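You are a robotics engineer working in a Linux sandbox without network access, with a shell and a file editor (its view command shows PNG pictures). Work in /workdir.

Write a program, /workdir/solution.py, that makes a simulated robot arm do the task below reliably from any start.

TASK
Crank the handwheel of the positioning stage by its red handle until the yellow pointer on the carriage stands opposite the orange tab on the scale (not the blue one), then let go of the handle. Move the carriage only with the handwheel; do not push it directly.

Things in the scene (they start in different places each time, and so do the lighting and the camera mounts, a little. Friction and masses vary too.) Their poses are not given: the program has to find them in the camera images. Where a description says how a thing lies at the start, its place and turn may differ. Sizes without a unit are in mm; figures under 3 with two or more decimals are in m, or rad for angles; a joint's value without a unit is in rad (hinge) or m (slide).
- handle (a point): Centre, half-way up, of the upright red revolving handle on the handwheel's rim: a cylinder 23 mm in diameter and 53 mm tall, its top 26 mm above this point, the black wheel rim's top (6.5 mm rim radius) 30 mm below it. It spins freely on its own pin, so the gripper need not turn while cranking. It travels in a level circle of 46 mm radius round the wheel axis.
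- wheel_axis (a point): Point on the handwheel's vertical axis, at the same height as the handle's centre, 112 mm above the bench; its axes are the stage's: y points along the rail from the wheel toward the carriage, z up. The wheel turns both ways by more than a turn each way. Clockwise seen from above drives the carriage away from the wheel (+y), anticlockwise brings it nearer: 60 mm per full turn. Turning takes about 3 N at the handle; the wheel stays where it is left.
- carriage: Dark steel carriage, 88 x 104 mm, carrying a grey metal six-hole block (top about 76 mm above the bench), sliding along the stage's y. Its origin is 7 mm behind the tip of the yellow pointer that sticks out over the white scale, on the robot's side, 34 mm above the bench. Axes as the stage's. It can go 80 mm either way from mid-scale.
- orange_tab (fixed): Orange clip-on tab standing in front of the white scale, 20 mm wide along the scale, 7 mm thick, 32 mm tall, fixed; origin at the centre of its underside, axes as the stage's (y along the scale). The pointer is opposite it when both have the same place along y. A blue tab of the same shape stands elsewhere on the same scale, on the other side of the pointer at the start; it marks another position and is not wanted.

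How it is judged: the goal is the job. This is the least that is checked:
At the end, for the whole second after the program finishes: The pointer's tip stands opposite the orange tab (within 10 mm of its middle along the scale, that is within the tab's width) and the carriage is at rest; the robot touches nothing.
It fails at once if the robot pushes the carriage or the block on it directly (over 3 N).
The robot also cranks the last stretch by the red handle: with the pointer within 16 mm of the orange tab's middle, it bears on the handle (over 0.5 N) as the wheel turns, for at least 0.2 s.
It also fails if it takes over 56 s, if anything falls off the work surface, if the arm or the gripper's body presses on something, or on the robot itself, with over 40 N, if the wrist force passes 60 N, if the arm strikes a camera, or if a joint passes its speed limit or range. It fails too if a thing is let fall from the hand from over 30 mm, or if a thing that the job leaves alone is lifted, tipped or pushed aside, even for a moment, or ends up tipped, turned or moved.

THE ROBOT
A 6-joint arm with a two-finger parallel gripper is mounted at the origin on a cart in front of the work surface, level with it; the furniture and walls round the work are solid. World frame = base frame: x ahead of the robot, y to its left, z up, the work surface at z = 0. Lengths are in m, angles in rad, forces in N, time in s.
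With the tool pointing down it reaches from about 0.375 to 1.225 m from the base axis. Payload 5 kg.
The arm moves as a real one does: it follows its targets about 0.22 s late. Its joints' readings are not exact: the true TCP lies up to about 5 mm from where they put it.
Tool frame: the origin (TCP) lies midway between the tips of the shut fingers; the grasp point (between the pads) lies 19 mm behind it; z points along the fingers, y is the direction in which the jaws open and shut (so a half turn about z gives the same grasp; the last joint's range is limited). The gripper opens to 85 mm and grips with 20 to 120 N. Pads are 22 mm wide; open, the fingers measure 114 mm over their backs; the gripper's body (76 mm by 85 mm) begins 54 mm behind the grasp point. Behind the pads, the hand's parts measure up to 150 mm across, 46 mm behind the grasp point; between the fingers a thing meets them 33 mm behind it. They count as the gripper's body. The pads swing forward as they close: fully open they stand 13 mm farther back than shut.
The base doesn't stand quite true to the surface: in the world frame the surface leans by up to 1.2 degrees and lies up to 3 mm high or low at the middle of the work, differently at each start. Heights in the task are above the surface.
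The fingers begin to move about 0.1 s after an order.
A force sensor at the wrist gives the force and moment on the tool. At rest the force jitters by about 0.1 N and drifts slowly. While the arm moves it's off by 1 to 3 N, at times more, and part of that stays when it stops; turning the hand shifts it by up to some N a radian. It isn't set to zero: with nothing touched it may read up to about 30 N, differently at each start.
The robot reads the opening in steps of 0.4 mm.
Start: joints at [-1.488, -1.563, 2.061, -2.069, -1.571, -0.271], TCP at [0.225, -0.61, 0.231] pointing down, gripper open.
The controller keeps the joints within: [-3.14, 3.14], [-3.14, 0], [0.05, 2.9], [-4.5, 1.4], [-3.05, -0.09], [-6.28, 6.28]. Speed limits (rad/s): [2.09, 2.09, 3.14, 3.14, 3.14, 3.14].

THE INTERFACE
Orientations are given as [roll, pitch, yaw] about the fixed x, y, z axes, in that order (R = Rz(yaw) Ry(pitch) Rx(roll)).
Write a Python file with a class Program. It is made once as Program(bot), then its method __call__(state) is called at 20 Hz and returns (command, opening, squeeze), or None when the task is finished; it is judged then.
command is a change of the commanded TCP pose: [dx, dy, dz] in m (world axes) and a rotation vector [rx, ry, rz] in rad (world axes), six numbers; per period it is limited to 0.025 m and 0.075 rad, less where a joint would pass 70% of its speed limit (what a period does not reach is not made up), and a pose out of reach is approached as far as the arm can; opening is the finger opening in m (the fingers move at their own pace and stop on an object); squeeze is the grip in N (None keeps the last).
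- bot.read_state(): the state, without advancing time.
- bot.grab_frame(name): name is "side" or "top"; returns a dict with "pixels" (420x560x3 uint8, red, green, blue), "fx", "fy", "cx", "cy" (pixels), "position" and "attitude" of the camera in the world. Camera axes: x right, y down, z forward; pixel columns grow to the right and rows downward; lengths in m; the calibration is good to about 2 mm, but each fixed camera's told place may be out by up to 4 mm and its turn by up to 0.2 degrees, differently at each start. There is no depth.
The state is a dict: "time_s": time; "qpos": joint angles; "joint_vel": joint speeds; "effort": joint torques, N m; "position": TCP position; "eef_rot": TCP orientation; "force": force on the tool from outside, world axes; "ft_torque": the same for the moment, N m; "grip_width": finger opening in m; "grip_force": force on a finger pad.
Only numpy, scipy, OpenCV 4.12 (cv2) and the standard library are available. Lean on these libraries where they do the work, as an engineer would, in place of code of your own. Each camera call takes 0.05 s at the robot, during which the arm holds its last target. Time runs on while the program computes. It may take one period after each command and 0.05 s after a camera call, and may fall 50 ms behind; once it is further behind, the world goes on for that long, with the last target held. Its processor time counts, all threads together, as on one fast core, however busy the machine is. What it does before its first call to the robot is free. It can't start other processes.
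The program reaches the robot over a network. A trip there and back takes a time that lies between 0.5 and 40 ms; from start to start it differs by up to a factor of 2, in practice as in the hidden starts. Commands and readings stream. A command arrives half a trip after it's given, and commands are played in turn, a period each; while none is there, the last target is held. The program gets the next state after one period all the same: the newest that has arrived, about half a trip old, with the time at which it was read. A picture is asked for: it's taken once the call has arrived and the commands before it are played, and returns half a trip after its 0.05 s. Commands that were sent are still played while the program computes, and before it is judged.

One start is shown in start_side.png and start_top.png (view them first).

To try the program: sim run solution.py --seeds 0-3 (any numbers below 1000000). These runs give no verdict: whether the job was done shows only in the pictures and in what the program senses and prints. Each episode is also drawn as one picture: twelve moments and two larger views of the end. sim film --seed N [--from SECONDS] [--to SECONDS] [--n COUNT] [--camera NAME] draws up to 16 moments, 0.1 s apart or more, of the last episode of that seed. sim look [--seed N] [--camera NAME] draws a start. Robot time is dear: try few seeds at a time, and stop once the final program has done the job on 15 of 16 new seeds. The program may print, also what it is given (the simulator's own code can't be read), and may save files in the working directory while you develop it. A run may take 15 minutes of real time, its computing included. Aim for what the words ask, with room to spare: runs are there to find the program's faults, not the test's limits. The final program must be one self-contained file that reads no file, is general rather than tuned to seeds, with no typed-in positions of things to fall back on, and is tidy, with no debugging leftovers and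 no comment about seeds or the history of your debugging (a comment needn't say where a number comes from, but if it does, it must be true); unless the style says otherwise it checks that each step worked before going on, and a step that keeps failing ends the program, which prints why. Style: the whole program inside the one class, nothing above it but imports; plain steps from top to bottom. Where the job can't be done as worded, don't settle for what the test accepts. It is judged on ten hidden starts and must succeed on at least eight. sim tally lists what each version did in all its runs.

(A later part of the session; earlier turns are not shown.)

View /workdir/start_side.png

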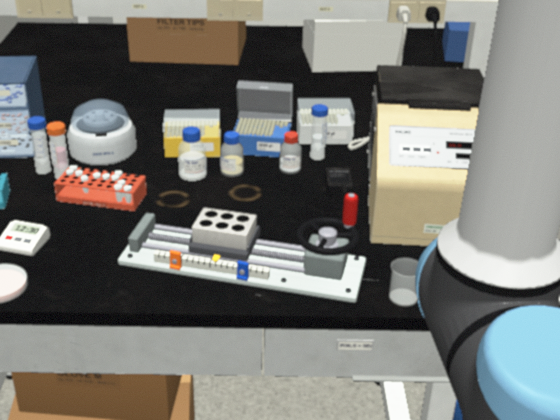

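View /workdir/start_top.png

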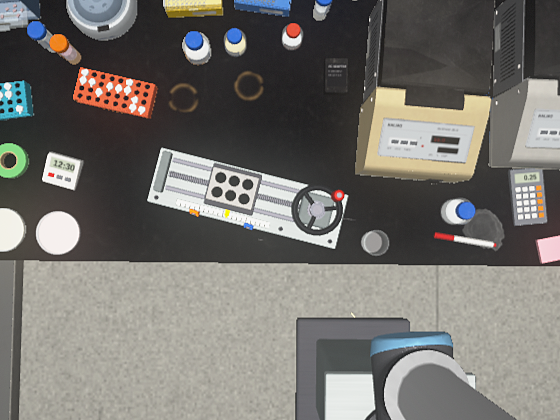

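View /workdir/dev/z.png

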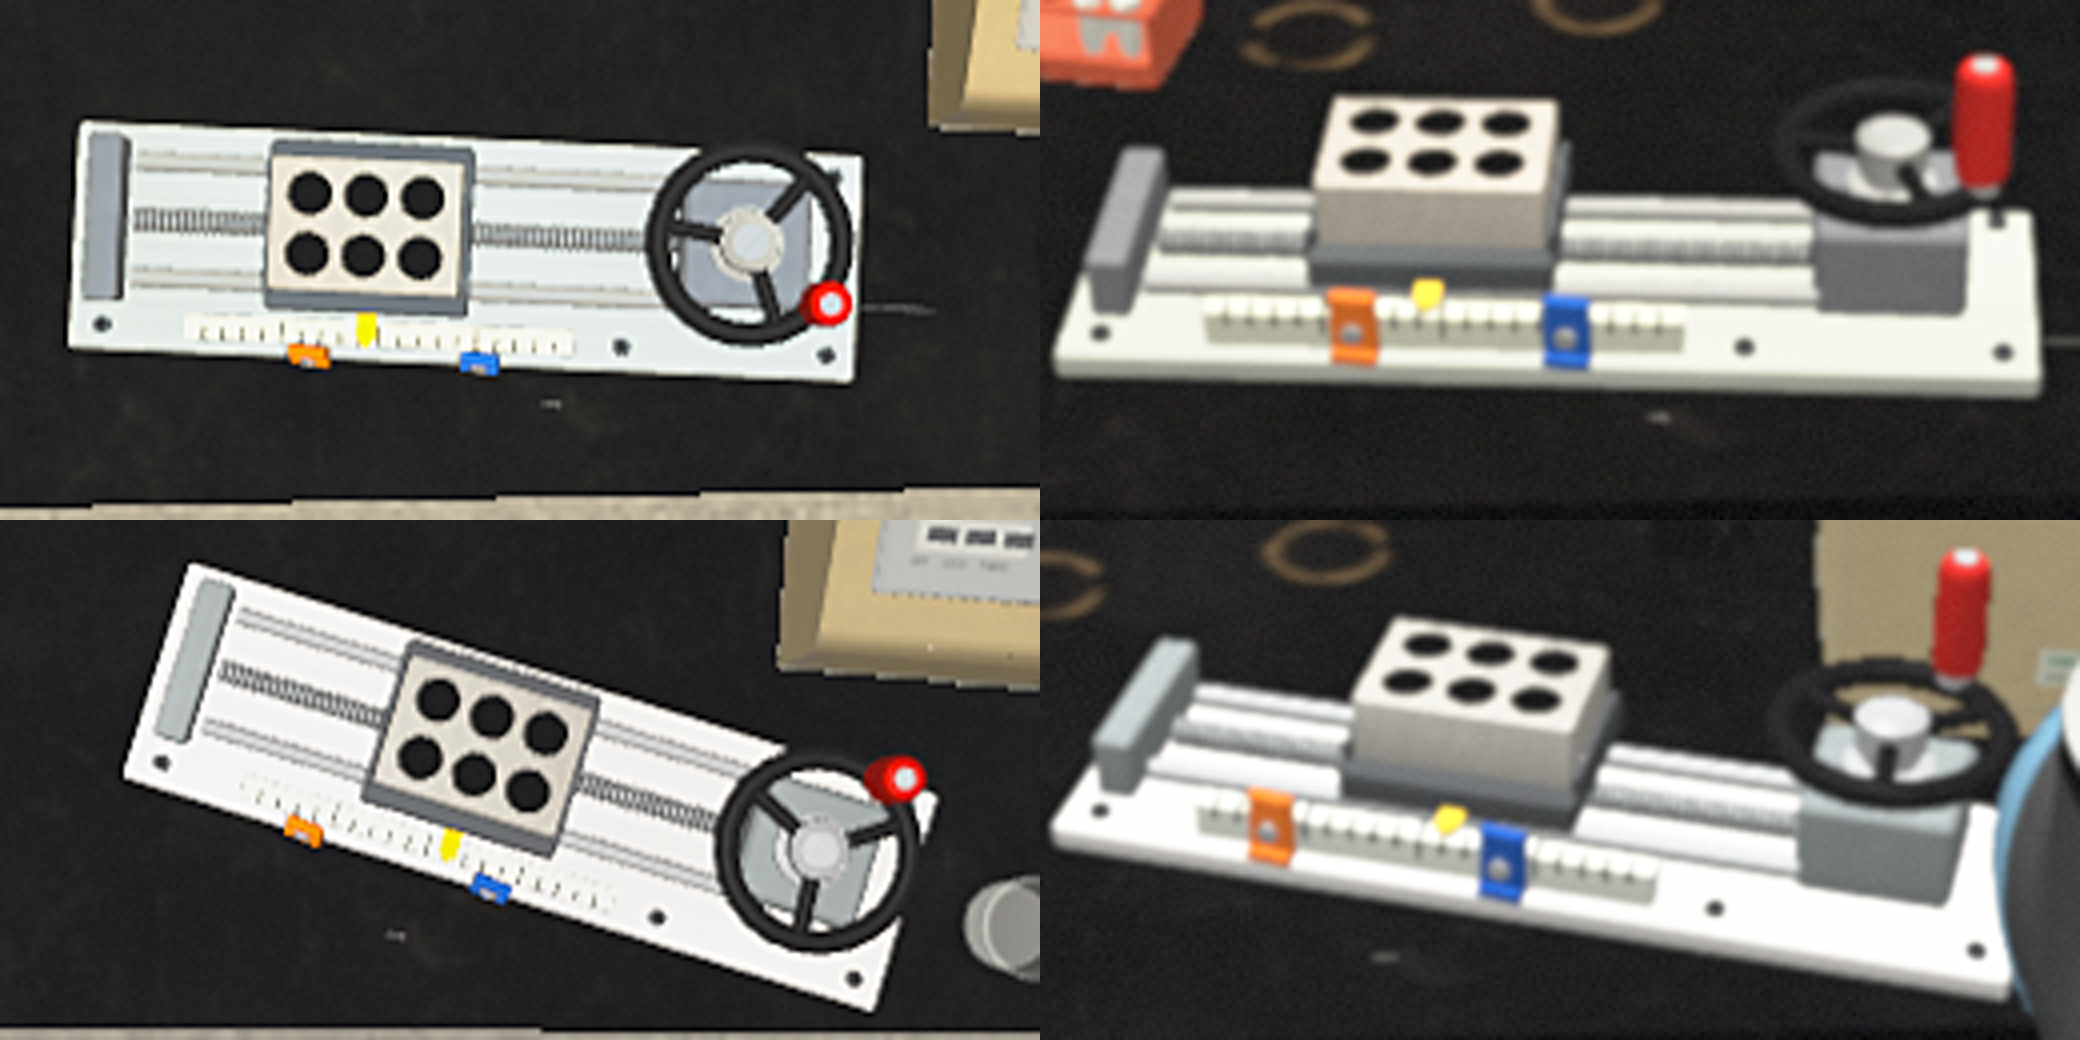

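```bash
cd /workdir; cat > dev/geo.py <<'E'
import pickle,glob,cv2,numpy as np
from scipy.spatial.transform import Rotation as Ro
fs=sorted(glob.glob('dev/f_*.pkl'))
D=[pickle.load(open(f,'rb')) for f in fs]
def ray(f,u,v): return Ro.from_euler('xyz',f['attitude']).apply([(u-f['cx'])/f['fx'],(v-f['cy'])/f['fy'],1])
def pl(f,u,v,z):
    r=ray(f,u,v); return f['position']+r*(z-f['position'][2])/r[2]
def tri(d,a,b):
    r1,r2=ray(d['top'],*a),ray(d['side'],*b)
    t=np.linalg.lstsq(np.c_[r1,-r2],d['side']['position']-d['top']['position'],rcond=None)[0]
    return d['top']['position']+t[0]*r1,d['side']['position']+t[1]*r2
if __name__=='__main__':
  for d,p in zip(D,[(317,190),(306,209),(301,216),(384,222),(353,216),(301,177),(309,195),(292,199)]): print(pl(d['top'],*p,.08))
  d=D[2]
  cv2.imwrite('dev/z.png',np.hstack([cv2.resize(d['top']['pixels'][0:250,340:540,::-1],None,fx=4,fy=4,interpolation=cv2.INTER_CUBIC),cv2.resize(d['side']['pixels'][20:270,320:520,::-1],None,fx=4,fy=4,interpolation=cv2.INTER_CUBIC)]))
  o=[]
  for d in D:
    f=d['top'];hsv=cv2.cvtColor(f['pixels'],cv2.COLOR_RGB2HSV)
    m=((hsv[...,1]>130)&(hsv[...,2]>90)).astype(np.uint8); m[:150]=0;m[270:]=0;m[:,:100]=0;m[:,420:]=0
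    n,l,s,c=cv2.connectedComponentsWithStats(m)
    print([(c[i].round().tolist(),int(s[i,4]),np.median(hsv[l==i],0).tolist()) for i in range(1,n) if s[i,4]>5])
E
python3 dev/geo.py
```

View /workdir/dev/z.png

```text
[0.50984355 0.20663762 0.08      ]
[0.4840908  0.23432536 0.08      ]
[0.46694467 0.2460413  0.08      ]
[0.47835734 0.09249886 0.08      ]
[0.49359568 0.13678188 0.08      ]
[0.53895976 0.21961263 0.08      ]
[0.52011978 0.22458175 0.08      ]
[0.50393376 0.25378715 0.08      ]
[([336.0, 205.0], 89, [2.0, 250.0, 241.0]), ([221.0, 211.0], 39, [30.0, 251.0, 249.0]), ([207.0, 218.0], 46, [16.5, 254.5, 251.0]), ([250.0, 220.0], 40, [107.0, 209.5, 235.0])]
[([210.0, 212.0], 34, [29.0, 255.0, 248.0]), ([185.0, 213.0], 48, [16.0, 254.0, 250.0]), ([324.0, 224.0], 82, [1.0, 239.0, 233.0]), ([231.0, 225.0], 37, [108.0, 199.0, 229.0])]
[([324.0, 224.0], 81, [1.0, 235.0, 229.0]), ([208.0, 228.0], 29, [30.0, 215.0, 248.0]), ([190.0, 233.0], 47, [16.0, 254.0, 251.0]), ([233.0, 238.0], 37, [108.0, 194.0, 225.0])]
[([403.0, 204.0], 127, [1.0, 233.0, 158.0]), ([256.0, 217.0], 44, [16.0, 255.0, 248.5]), ([292.0, 220.0], 32, [29.0, 255.0, 246.0]), ([302.0, 232.0], 38, [108.0, 214.5, 212.0])]
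[([254.0, 218.0], 31, [30.0, 255.0, 247.0]), ([231.0, 220.0], 42, [20.0, 255.0, 249.0]), ([280.0, 233.0], 38, [105.5, 200.0, 246.0]), ([369.0, 236.0], 101, [2.0, 238.0, 233.0])]
[([204.0, 188.0], 33, [30.0, 255.0, 247.0]), ([321.0, 190.0], 97, [2.0, 228.0, 251.0]), ([185.0, 194.0], 42, [106.0, 210.5, 249.0]), ([223.0, 200.0], 43, [22.0, 255.0, 249.0])]
[([211.0, 200.0], 29, [30.0, 255.0, 247.0]), ([185.0, 203.0], 42, [106.0, 199.0, 249.5]), ([240.0, 215.0], 43, [21.0, 255.0, 249.0]), ([315.0, 217.0], 76, [2.0, 241.0, 251.5])]
[([194.0, 203.0], 31, [30.0, 239.0, 247.0]), ([180.0, 207.0], 38, [109.0, 179.0, 238.0]), ([219.0, 216.0], 41, [18.0, 214.0, 249.0]), ([296.0, 222.0], 72, [1.0, 197.5, 250.0])]
```

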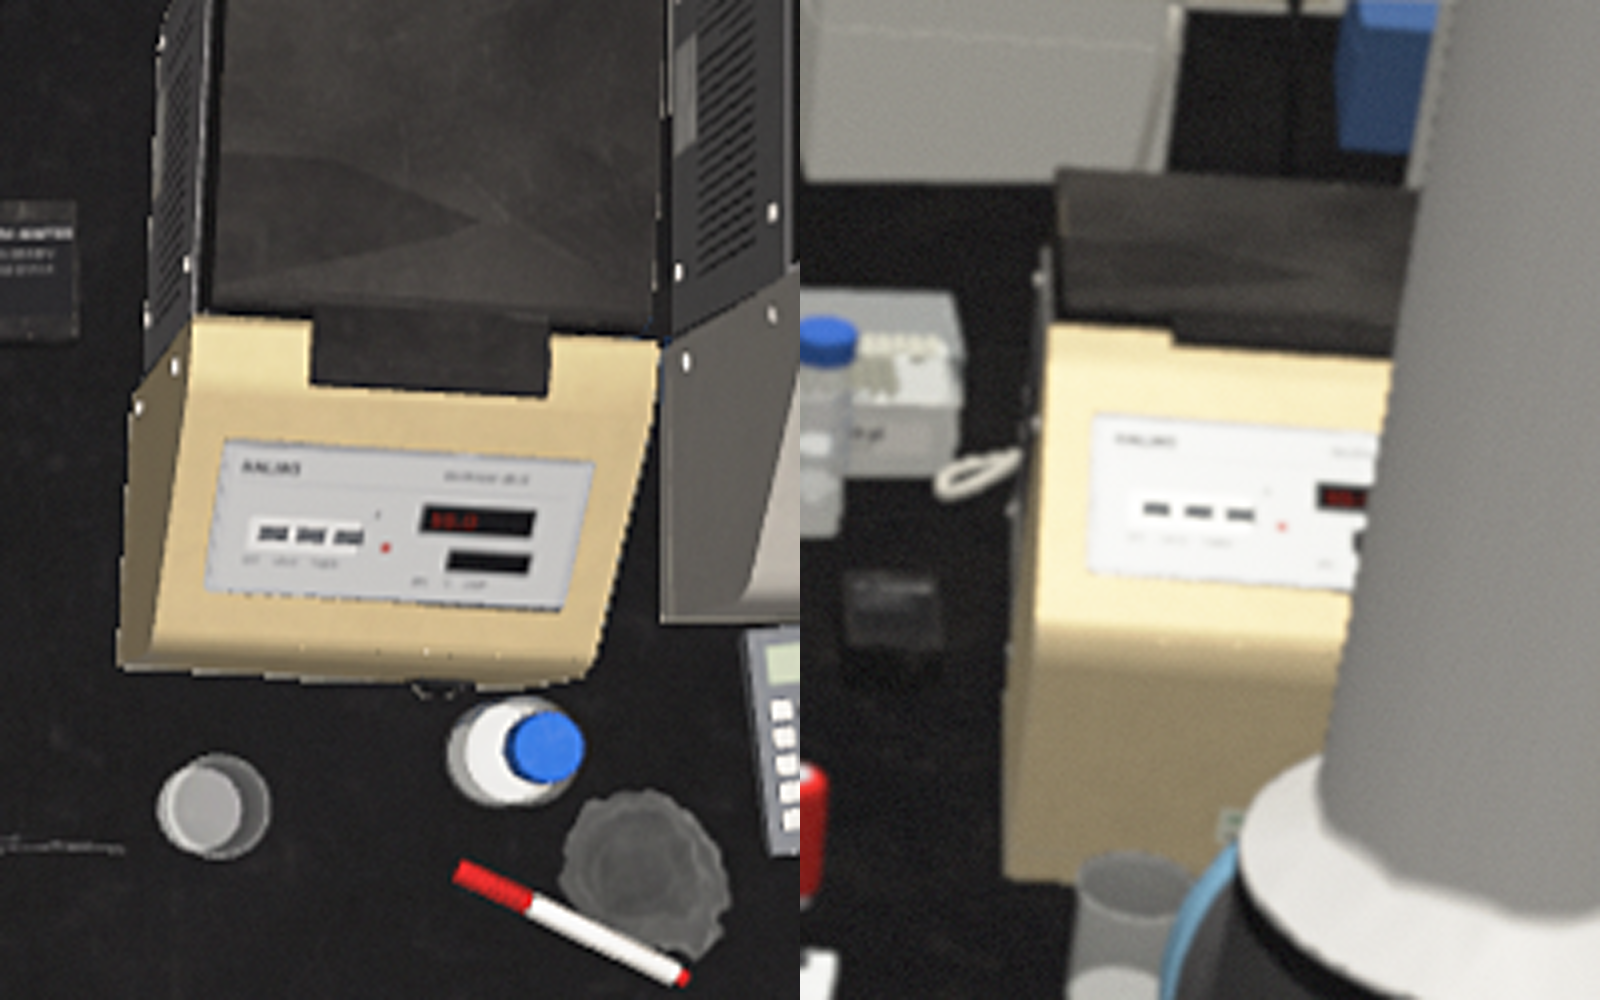

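```bash
cd /workdir; cat > dev/g2.py <<'E'
import sys; sys.path.insert(0,'dev')
from geo import *
d=D[2]
for a,b in [((369.5,166),(371,239)),((378,163),(378,182)),((391.5,148),(392,163)),((396,110),(393.5,123.5)),((388,79),(382.5,101))]: print(np.round(tri(d,a,b),3).tolist())
for d,p in zip(D,[(363,162),(366,166),(370,166),(375,178),(363,178),(357,162),(366,172),(365,171)]): print(pl(d['top'],*p,0))
E
python3 dev/g2.py
```

```text
[[0.572, 0.098, 0.01], [0.572, 0.101, 0.01]]
[[0.567, 0.097, 0.13], [0.567, 0.101, 0.129]]
[[0.593, 0.074, 0.154], [0.593, 0.077, 0.153]]
[[0.658, 0.072, 0.197], [0.658, 0.073, 0.197]]
[[0.712, 0.088, 0.216], [0.712, 0.089, 0.216]]
[0.56776267 0.10286185 0.        ]
[0.57420514 0.10078525 0.        ]
[0.57298662 0.09511393 0.        ]
[0.57153257 0.09886083 0.        ]
[0.57315077 0.10266484 0.        ]
[0.57353756 0.09705374 0.        ]
[0.57140149 0.09835933 0.        ]
[0.56927541 0.09755747 0.        ]
```

```bash
cd /workdir; cat > solution.py <<'E'
import itertools

import cv2
import numpy as np
from scipy import ndimage
from scipy.optimize import least_squares
from scipy.spatial.transform import Rotation


class Program:
    """Cranks the stage's handwheel until the yellow pointer is opposite the orange tab."""

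    # The stage (m).
    CRANK_RADIUS = 0.046
    TRAVEL_PER_TURN = 0.060
    HANDLE_DIAMETER = 0.023
    HANDLE_Z = 0.112
    HANDLE_TOP_Z = 0.138
    RIM_Z = 0.0755
    RIM_HALF_WIDTH = 0.0065
    POINTER_Z = 0.034

    # The robot (s, m, rad, N).
    PERIOD = 0.05
    TRANSIT_Z = 0.32
    HOVER_Z = HANDLE_TOP_Z + 0.04
    GRASP_Z = HANDLE_Z - 0.009       # TCP height: the fingertips stay well above the wheel
    CLEAR_OPENING = 0.052
    SQUEEZE = 25.0
    FEEL_YAW = 0.55
    FEEL_SPEED = 0.008
    TOUCH_FORCE = 0.8
    CRANK_SPEED = 0.035
    FORCE_DEADBAND = 3.0
    YIELD_RATE = 0.0002              # m/s per N beyond the deadband
    FORCE_LIMIT = 30.0
    TOLERANCE = 0.002
    TRIES = 3

    class Failure(Exception):
        """A step that did not work."""

    def __init__(self, bot):
        self.bot = bot
        self.state = bot.read_state()
        self.target = np.array(self.state["position"], float)
        self.yaw = float(self.state["eef_rot"][2])
        self.opening = self.CLEAR_OPENING
        self.force_zero = np.array(self.state["force"], float)
        self.steps = self.run()

    def __call__(self, state):
        self.state = state
        return next(self.steps, None)

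    # ---------------------------------------------------------------- the job

    def run(self):
        try:
            yield from self.retry(self.survey)
            yield from self.go_over_handle()
            yield from self.retry(self.take_handle)
            yield from self.crank_to_tab()
            yield from self.let_go()
            yield from self.retry(self.read_gap)
            if abs(self.gap) > 2 * self.TOLERANCE:
                raise self.Failure(f"the pointer ended {self.gap * 1000:+.1f} mm from the tab")
            print(f"Done: the pointer is {self.gap * 1000:+.1f} mm from the orange tab's middle.")
        except self.Failure as failure:
            print(f"Stopped: {failure}.")
            yield from self.let_go()

    def retry(self, step):
        for tries_left in reversed(range(self.TRIES)):
            try:
                return (yield from step())
            except self.Failure as failure:
                if not tries_left:
                    raise
                print(f"Trying again: {failure}.")

    def survey(self):
        """Finds the scale, the handle and the wheel's axis from above."""
        yield from self.wait(0.1)
        frame = self.bot.grab_frame("top")
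        self.find_scale(frame)
        self.find_wheel(frame)

    def go_over_handle(self):
        """Crosses above the clutter. At yaw 0 the hand's narrow side faces what is behind the stage."""
        yield from self.move([*self.target[:2], self.TRANSIT_Z], self.yaw, 0.2)
        yield from self.move([*self.handle, self.TRANSIT_Z], self.FEEL_YAW, 0.3)
        yield from self.move([*self.handle, self.HOVER_Z], self.FEEL_YAW, 0.15)

    def take_handle(self):
        """Centres on the handle by touch, which removes camera and arm errors, and grips it."""
        self.opening = self.CLEAR_OPENING
        yield from self.wait(0.4)
        yield from self.move([*self.handle, self.HOVER_Z], self.FEEL_YAW, 0.1)
        yield from self.arrive()
        yield from self.zero_force()
        yield from self.move([*self.handle, self.GRASP_Z], self.FEEL_YAW, 0.05, force_limit=10.0)

        directions, places = [], []
        for yaw in (self.FEEL_YAW, -self.FEEL_YAW):
            yield from self.move([*self.handle, self.GRASP_Z], yaw, 0.05)
            jaws = np.array([-np.sin(yaw), np.cos(yaw)])
            directions.append(jaws)
            places.append((yield from self.feel_handle(jaws)))
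        self.handle = np.linalg.solve(directions, places)

        yield from self.move([*self.handle, self.GRASP_Z], 0.0, 0.05)
        yield from self.zero_force()
        while self.opening > self.HANDLE_DIAMETER - 0.008:
            self.opening -= 0.03 * self.PERIOD
            yield from self.step_to(self.target, self.yaw)
        self.opening = 0.0
        yield from self.wait(0.5)
        self.check_grip()
        self.axis = self.handle - self.CRANK_RADIUS * self.spoke(self.angle)

    def feel_handle(self, jaws):
        """Closes slowly until a pad touches; returns the handle's place along the jaws' direction."""
        yield from self.zero_force()
        offset = None
        while offset is None and self.opening > self.HANDLE_DIAMETER - 0.004:
            self.opening -= self.FEEL_SPEED * self.PERIOD
            yield from self.step_to(self.target, self.yaw)
            push = self.force()[:2] @ jaws
            if abs(push) > self.TOUCH_FORCE or self.state["grip_force"] > self.TOUCH_FORCE:
                offset = np.sign(push) * max(self.state["grip_width"] - self.HANDLE_DIAMETER, 0) / 2
        self.opening = self.CLEAR_OPENING
        yield from self.wait(0.4)
        if offset is None:
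            raise self.Failure("the fingers did not meet the handle")
        return self.target[:2] @ jaws + offset

    def crank_to_tab(self):
        """Cranks by the gap the camera shows, then looks again."""
        for _ in range(self.TRIES):
            expected = self.gap
            yield from self.crank(-2 * np.pi * self.gap / self.TRAVEL_PER_TURN)
            yield from self.wait(0.5)
            yield from self.retry(self.read_gap)
            if abs(self.gap) <= self.TOLERANCE:
                return
            if abs(self.gap) > abs(expected) + self.TOLERANCE:
                break
        raise self.Failure(f"cranking left the pointer {self.gap * 1000:+.1f} mm from the tab")

    def crank(self, turn):
        """Carries the handle round by `turn` (anticlockwise), yielding to radial and vertical force."""
        start, height = self.angle, self.target[2]
        for share in self.ramp(abs(turn) * self.CRANK_RADIUS / self.CRANK_SPEED, 0.8):
            self.check_grip()
            force = self.force()
            outward = self.state["position"][:2] - self.axis
            outward /= np.linalg.norm(outward)
            load = np.array([force[:2] @ outward, force[2]])
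            load -= np.clip(load, -self.FORCE_DEADBAND, self.FORCE_DEADBAND)
            give = self.YIELD_RATE * self.PERIOD * load
            self.axis = self.axis + give[0] * outward
            height += give[1]
            self.angle = start + share * turn
            self.handle = self.axis + self.CRANK_RADIUS * self.spoke(self.angle)
            yield from self.step_to([*self.handle, height], self.yaw, self.FORCE_LIMIT)

    def read_gap(self):
        """Measures how far along the rail the pointer still has to go."""
        yield from self.wait(0.1)
        frame = self.bot.grab_frame("top")
        for place, _ in self.marks(frame, self.pointer_hues):
            offset = self.tab - place
            if abs(offset @ self.across - self.pointer_standoff) < 0.005 and abs(offset @ self.rail) < 0.16:
                self.gap = offset @ self.rail
                return
        raise self.Failure("the yellow pointer is not in view")

    def let_go(self):
        """Opens the fingers and rises clear of the handle."""
        self.opening = self.CLEAR_OPENING
        yield from self.wait(0.7)
        yield from self.move([*self.target[:2], max(self.target[2], self.HOVER_Z)], self.yaw, 0.08, np.inf)
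        yield from self.wait(0.4)

    def check_grip(self):
        if abs(self.state["grip_width"] - self.HANDLE_DIAMETER) > 0.004:
            raise self.Failure(f"the handle is not held (opening {self.state['grip_width'] * 1000:.1f} mm)")

    # ---------------------------------------------------------------- motion

    def step_to(self, position, yaw, force_limit=np.inf):
        """One control period."""
        load = np.linalg.norm(self.force())
        if load > force_limit:
            raise self.Failure(f"the hand met {load:.0f} N")
        position = np.array(position, float)
        command = np.r_[position - self.target, 0.0, 0.0, yaw - self.yaw]
        self.target, self.yaw = position, yaw
        yield command, self.opening, self.SQUEEZE

    def move(self, position, yaw, speed, force_limit=FORCE_LIMIT):
        """A straight move with the tool pointing down, turning at 1 rad/s at most."""
        start, start_yaw = self.target, self.yaw
        shift, turn = np.array(position) - start, yaw - start_yaw
        for share in self.ramp(max(np.linalg.norm(shift) / speed, abs(turn)), 0.4):
            yield from self.step_to(start + share * shift, start_yaw + share * turn, force_limit)

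    def ramp(self, cruise_time, ease_time):
        """The share of a move done after each period, with a gradual start and stop."""
        if cruise_time < 1e-4:
            return []
        cruise, ease = (np.ones(int(np.ceil(t / self.PERIOD))) for t in (cruise_time, ease_time))
        speed = np.convolve(cruise, ease)
        return np.cumsum(speed) / speed.sum()

    def wait(self, seconds):
        for _ in range(round(seconds / self.PERIOD)):
            yield from self.step_to(self.target, self.yaw)

    def arrive(self):
        """Waits for the arm to reach its target."""
        for _ in range(30):
            if np.linalg.norm(self.state["position"] - self.target) < 0.001:
                return
            yield from self.wait(self.PERIOD)
        raise self.Failure("the arm did not reach its target")

    def zero_force(self):
        """Lets the arm settle and takes the wrist's reading as zero."""
        yield from self.wait(0.5)
        readings = []
        for _ in range(4):
            yield from self.wait(self.PERIOD)
            readings.append(self.state["force"])
        self.force_zero = np.mean(readings, axis=0)

    def force(self):
        return self.state["force"] - self.force_zero

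    @staticmethod
    def spoke(angle):
        return np.array([np.cos(angle), np.sin(angle)]).T

    # ---------------------------------------------------------------- vision

    def find_scale(self, frame):
        """Finds the one group of blue tab, orange tab and, between them, a yellower pointer."""
        blue, warm = self.marks(frame, (98, 122)), self.marks(frame, (8, 40))
        groups = []
        for (other, _), (tab, tab_hue), (pointer, pointer_hue) in itertools.product(blue, warm, warm):
            span = np.linalg.norm(tab - other)
            along = (tab - other) / span
            across = np.array([along[1], -along[0]])
            if (0.03 < span < 0.18 and pointer_hue > max(tab_hue + 2, 23)
                    and 0 < (tab - pointer) @ along < span and abs((tab - pointer) @ across) < 0.025):
                groups.append((tab, pointer, along, across, (tab_hue + pointer_hue) / 2))
        if len(groups) != 1:
            raise self.Failure(f"{len(groups)} groups of pointer and tabs were seen instead of one")
        self.tab, self.pointer, self.rail, self.across, dividing_hue = groups[0]
        self.pointer_hues = (dividing_hue, 40)
        self.pointer_standoff = (self.tab - self.pointer) @ self.across

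    def find_wheel(self, frame):
        """Finds the red handle that stands on a dark rim at the end of the rail."""
        hsv = cv2.cvtColor(frame["pixels"], cv2.COLOR_RGB2HSV)
        red = ((hsv[..., 0] < 7) | (hsv[..., 0] > 172)) & (hsv[..., 1] > 130) & (hsv[..., 2] > 60)
        grey = cv2.cvtColor(frame["pixels"], cv2.COLOR_RGB2GRAY).astype(float)
        wheels = []
        for outline in cv2.findContours(red.astype(np.uint8), cv2.RETR_EXTERNAL, cv2.CHAIN_APPROX_NONE)[0]:
            hull = cv2.convexHull(outline)
            if not 45 < cv2.contourArea(hull) < 300:
                continue
            inside = cv2.fillConvexPoly(np.zeros(red.shape, np.uint8), hull, 1)
            cap = cv2.erode(inside, np.ones((3, 3), np.uint8)) * np.clip(hsv[..., 2] - hsv[..., 1].astype(float), 0, None)
            if not cap.any():
                continue
            handle = self.to_plane(frame, ndimage.center_of_mass(cap)[::-1], self.HANDLE_TOP_Z)
            offset = handle - self.pointer
            if abs(offset @ self.across) < 0.13 and 0.05 < abs(offset @ self.rail) < 0.36:
                wheels.append((*self.find_rim(frame, grey, handle), handle))
        if not wheels:
            raise self.Failure("the red handle is not in view")
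        contrast, axis, self.handle = max(wheels, key=lambda wheel: wheel[0])
        crank = self.handle - axis
        if contrast < 30 or abs(np.linalg.norm(crank) - self.CRANK_RADIUS) > 0.005:
            raise self.Failure("no wheel was found under the red handle")
        self.angle = np.arctan2(crank[1], crank[0])
        self.rail = self.rail * np.sign((self.pointer - axis) @ self.rail)
        self.gap = (self.tab - self.pointer) @ self.rail

    def find_rim(self, frame, grey, handle):
        """Returns the contrast and the centre of the dark ring that passes under the handle."""
        rays = self.spoke(np.linspace(0, 2 * np.pi, 120, endpoint=False))

        def brightness(points):
            pixels = self.to_image(frame, points.reshape(-1, 2), self.RIM_Z)
            return ndimage.map_coordinates(grey, pixels.T[::-1], order=1).reshape(points.shape[:-1])

        centres = handle + self.CRANK_RADIUS * rays
        inner, rim, outer = (brightness(centres[:, None] + (self.CRANK_RADIUS + step) * rays).mean(axis=1)
                             for step in np.array([-1.5, 0, 1.5]) * self.RIM_HALF_WIDTH)
        contrast = (inner + outer) / 2 - rim
        centre = centres[contrast.argmax()]

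        # Refine with a circle through the rim's inner edge, where light turns to dark.
        radii = self.CRANK_RADIUS - self.RIM_HALF_WIDTH + np.linspace(-0.006, 0.006, 49)
        profiles = brightness(centre + radii[None, :, None] * rays[:, None])
        fall = -ndimage.gaussian_filter1d(profiles, 4, axis=1, order=1)
        sharp = fall.max(axis=1) >= np.percentile(fall.max(axis=1), 35)
        edge = (centre + radii[fall.argmax(axis=1), None] * rays)[sharp]
        fit = least_squares(lambda c: 1000 * (np.linalg.norm(edge - c[:2], axis=1) - c[2]),
                            [*centre, radii.mean()], loss="cauchy", f_scale=0.7)
        return contrast.max(), fit.x[:2]

    def marks(self, frame, hues):
        """Place and hue of each small, strongly coloured patch, taken to be at the pointer's height."""
        hue, saturation, value = cv2.split(cv2.cvtColor(frame["pixels"], cv2.COLOR_RGB2HSV))
        mask = (hue >= hues[0]) & (hue <= hues[1]) & (saturation > 120) & (value > 110)
        count, labels, stats, centres = cv2.connectedComponentsWithStats(mask.astype(np.uint8))
        return [(self.to_plane(frame, centres[i], self.POINTER_Z), np.median(hue[labels == i]))
                for i in range(1, count) if 12 <= stats[i, cv2.CC_STAT_AREA] <= 100]

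    @staticmethod
    def to_plane(frame, pixel, z):
        """World x, y of a pixel that shows a point at height z."""
        ray = Rotation.from_euler("xyz", frame["attitude"]).apply(
            [(pixel[0] - frame["cx"]) / frame["fx"], (pixel[1] - frame["cy"]) / frame["fy"], 1.0])
        return (frame["position"] + ray * (z - frame["position"][2]) / ray[2])[:2]

    @staticmethod
    def to_image(frame, points, z):
        """Pixels of world points x, y at height z."""
        seen = Rotation.from_euler("xyz", frame["attitude"]).apply(
            np.c_[points, np.full(len(points), z)] - frame["position"], inverse=True)
        return seen[:, :2] / seen[:, 2:] * [frame["fx"], frame["fy"]] + [frame["cx"], frame["cy"]]
E
cat > dev/vis.py <<'E'
import sys,time; sys.path[:0]=['dev','.']
from geo import *
from solution import Program
o=[]
for d in D:
    p=Program.__new__(Program); f=d['top']; t=time.time()
    R=[]; fr=p.find_rim
    p.find_rim=lambda *a:(R.append(fr(*a)),R[-1])[1]
    p.find_scale(f); p.find_wheel(f); c,ax=max(R,key=lambda r:r[0])
    print('gap %.1f standoff %.1f ang %.0f R %.1f axis-line %.1f'%(p.gap*1e3,p.pointer_standoff*1e3,np.degrees(p.angle),1e3*np.linalg.norm(p.handle-ax),1e3*(ax-p.tab)@p.across),[round(r[0]) for r in R],p.pointer_hues,p.rail.round(3),round(time.time()-t,2))
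    u,v=p.to_image(f,ax[None],p.RIM_Z)[0].astype(int)
    im=cv2.resize(f['pixels'][v-40:v+40,u-40:u+40,::-1],None,fx=6,fy=6,interpolation=cv2.INTER_CUBIC)
    def dr(P,z):
        for q in p.to_image(f,P,z): cv2.circle(im,tuple(((q-[u-40,v-40]+.5)*6-.5).round().astype(int).tolist()),2,(0,255,0),-1)
    dr(ax+.046*p.spoke(np.linspace(0,6.28,40)),p.RIM_Z); dr(ax[None],.09); dr(p.handle[None],.138); o.append(im)
cv2.imwrite('dev/z.png',np.vstack([np.hstack(o[:4]),np.hstack(o[4:8])]))
print(tri(D[0],(130+751/4-.5,130+241/4-.5),(90+853/4-.5,180+135/4-.5)),tri(D[0],(130+829/4-.5,130+303/4-.5),(90+946/4-.5,180+63/4-.5)))
E
python3 dev/vis.py
```

View /workdir/dev/z.png

```text
gap 28.7 standoff -15.0 ang -132 R 45.4 axis-line 65.9 [125] (np.float64(23.5), 40) [0.06  0.998] 0.02
gap 50.4 standoff -15.3 ang -129 R 46.7 axis-line 66.2 [112] (np.float64(22.5), 40) [0.273 0.962] 0.01
gap 35.6 standoff -15.2 ang -112 R 46.4 axis-line 64.3 [111] (np.float64(23.25), 40) [0.149 0.989] 0.01
gap 73.6 standoff -15.2 ang -43 R 46.4 axis-line 65.5 [13, 120] (np.float64(22.5), 40) [0.29  0.957] 0.02
gap 43.8 standoff -15.2 ang -146 R 45.1 axis-line 66.7 [107] (np.float64(25.0), 40) [0.279 0.96 ] 0.01
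gap -43.3 standoff 16.1 ang -126 R 46.9 axis-line -66.6 [107] (np.float64(25.75), 40) [0.17  0.985] 0.01
gap -65.5 standoff 16.4 ang -167 R 46.3 axis-line -67.4 [98] (np.float64(25.5), 40) [0.234 0.972] 0.01
gap -57.3 standoff 15.1 ang -167 R 45.1 axis-line -66.8 [95] (np.float64(24.0), 40) [0.203 0.979] 0.01
(array([0.51027544, 0.20648538, 0.08486875]), array([0.51002759, 0.19878496, 0.08542504])) (array([0.47961132, 0.17415503, 0.14025824]), array([0.47917224, 0.16520908, 0.1411696 ]))
```

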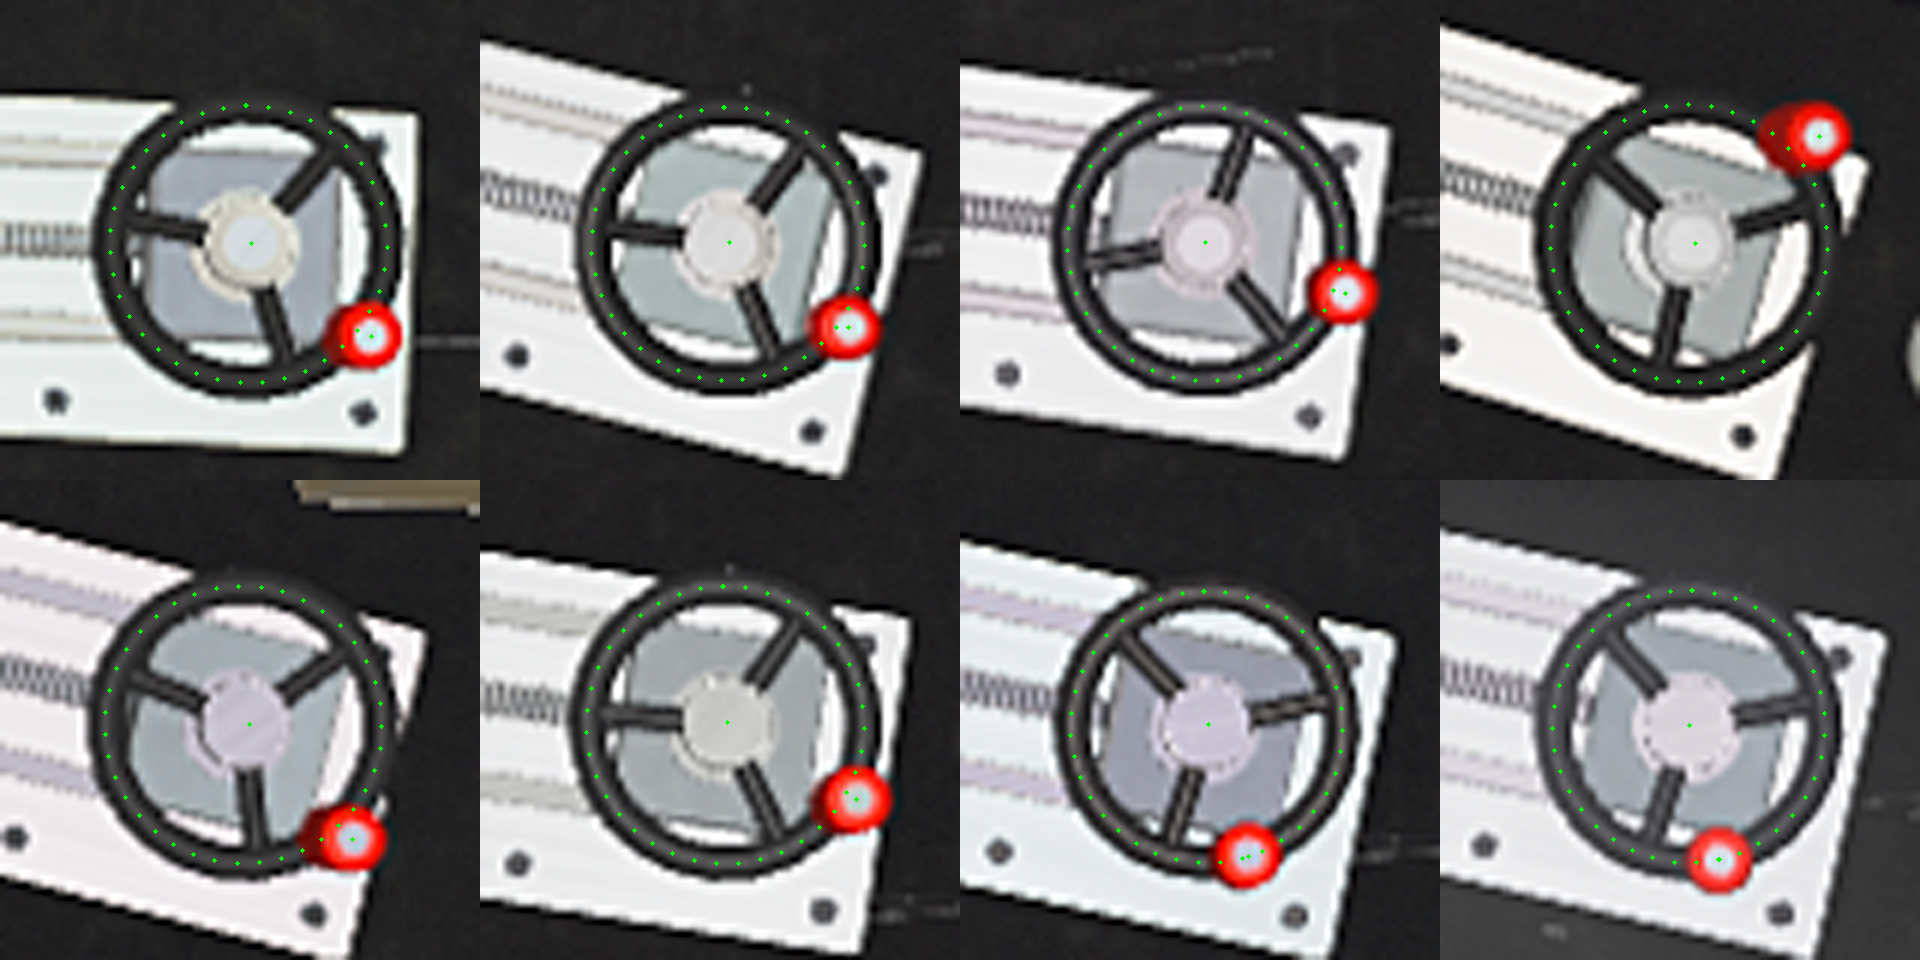

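```bash
cd /workdir; cat > dev/mk.sh <<'E'
sed 's/^class Program:/class Base:/' solution.py > dev/logged.py
cat >> dev/logged.py <<'F'
import pickle,time
class Program(Base):
    def __init__(s,bot):
        s.log=[]; super().__init__(bot)
    def feel_handle(s,j):
        r=yield from super().feel_handle(j); print('felt %.1f'%(1e3*(r-s.target[:2]@j))); return r
    def crank(s,t):
        print('t %.1f gap %.1f'%(s.state['time_s'],s.gap*1e3),s.axis); yield from super().crank(t); print(s.axis)
    def __call__(s,st):
        r=super().__call__(st)
        s.log.append(np.r_[st['time_s'],st['position'],s.target,s.force(),st['grip_width'],st['grip_force'],s.opening,s.yaw])
        if r is None: np.save('/workdir/dev/log_%d.npy'%int(time.time()*1000),s.log)
        return r
F
E
cat > dev/plot.py <<'E'
import numpy as np,glob,sys,cv2
fs=sorted(glob.glob('dev/log_*.npy'))[-int(sys.argv[1]):]
rows=[]
for f in fs:
    L=np.load(f); im=np.full((400,1600,3),255,np.uint8)
    for v in range(-20,21,5): cv2.line(im,(0,200-v*9),(1600,200-v*9),(210,)*3)
    for t in range(0,40,5): cv2.line(im,(t*40,0),(t*40,400),(210,)*3)
    for y,c in[(L[:,7],(0,0,255)),(L[:,8],(0,160,0)),(L[:,9],(255,0,0)),(L[:,10]*1e3/2-23/2,(0,0,0)),(L[:,11]/2,(200,0,200))]:
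        cv2.polylines(im,[np.c_[L[:,0]*40,200-y*9].astype(np.int32)],False,c,1,cv2.LINE_AA)
    rows.append(im)
cv2.imwrite('dev/z.png',np.vstack(rows))
E
sh dev/mk.sh; sim run dev/logged.py --seeds 0-1; python3 dev/plot.py 2; ls pics
```

View /workdir/dev/z.png

```text
seed 0: ran (36.69 s)
  peaks (forces smoothed over 0.04 s; joint_speed as a share of its limit): {'wrist_N': 10.56, 'joint_speed': 0.33}
  printed:
    felt -1.0
    felt -3.9
    t 21.3 gap 73.7 [0.47578173 0.08870076]
    [0.47567362 0.08805646]
    Done: the pointer is -0.1 mm from the orange tab's middle.
seed 1: ran (28.84 s)
  peaks (forces smoothed over 0.04 s; joint_speed as a share of its limit): {'wrist_N': 8.07, 'joint_speed': 0.37}
  printed:
    felt -7.6
    felt -5.3
    t 19.6 gap 28.7 [0.51200884 0.19935599]
    [0.51296146 0.19881646]
    Done: the pointer is -0.4 mm from the orange tab's middle.
seed 0 drawn, picture: /workdir/pics/film_10_0.png
seed 1 drawn, picture: /workdir/pics/film_10_1.png
2 run
film_10_0.png
film_10_1.png
look_1.png
look_2.png
```

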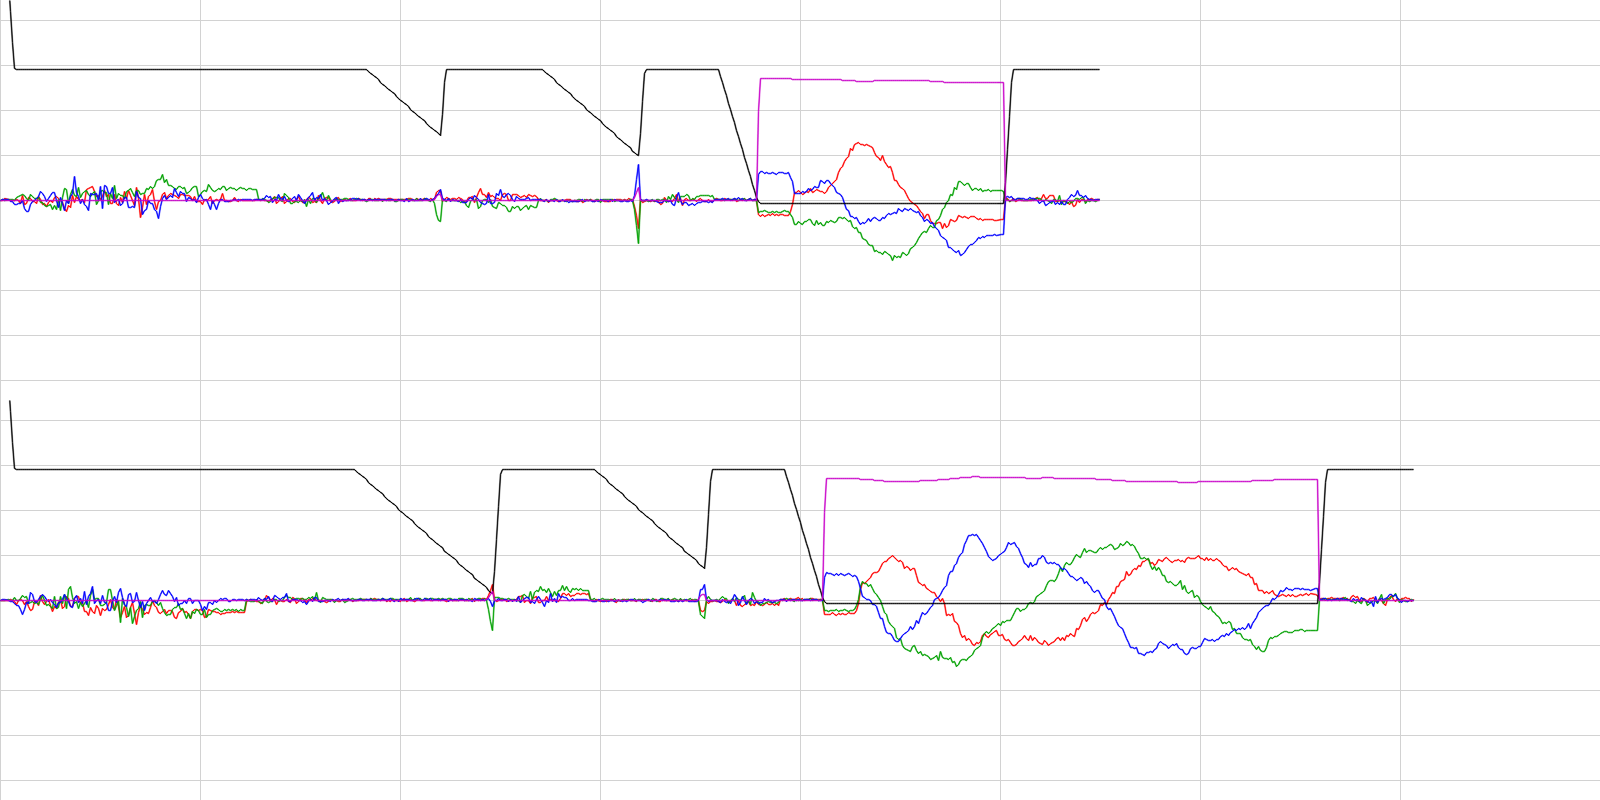

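View /workdir/pics/film_10_0.png

```bash
cd /workdir; sim film --seed 0 --from 12 --to 33 --n 12 --camera side; sim tally
```

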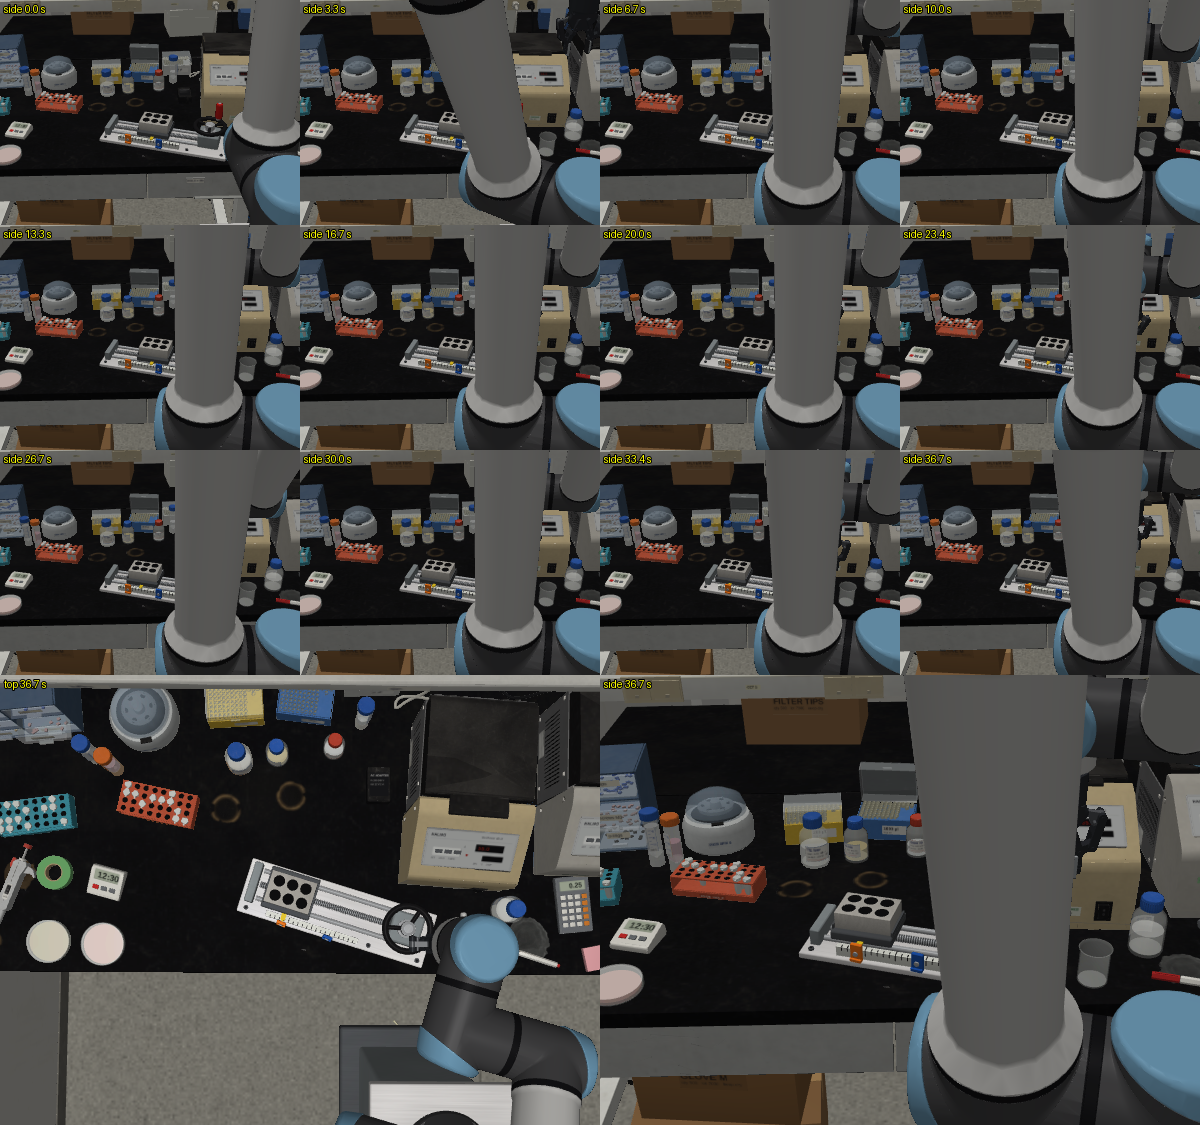

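```text
picture: /workdir/pics/part_0_0.png
version 1, dev/grab.py: 8 runs, on seeds 0-7; peak wrist force 0 N, highest fall 0 mm, largest shift of a thing to be left alone 0 mm
version 2, dev/logged.py: 2 runs, on seeds 0-1; peak wrist force 11 N, highest fall 0 mm, largest shift of a thing to be left alone 0 mm
The program as it stands hasn't run.
```

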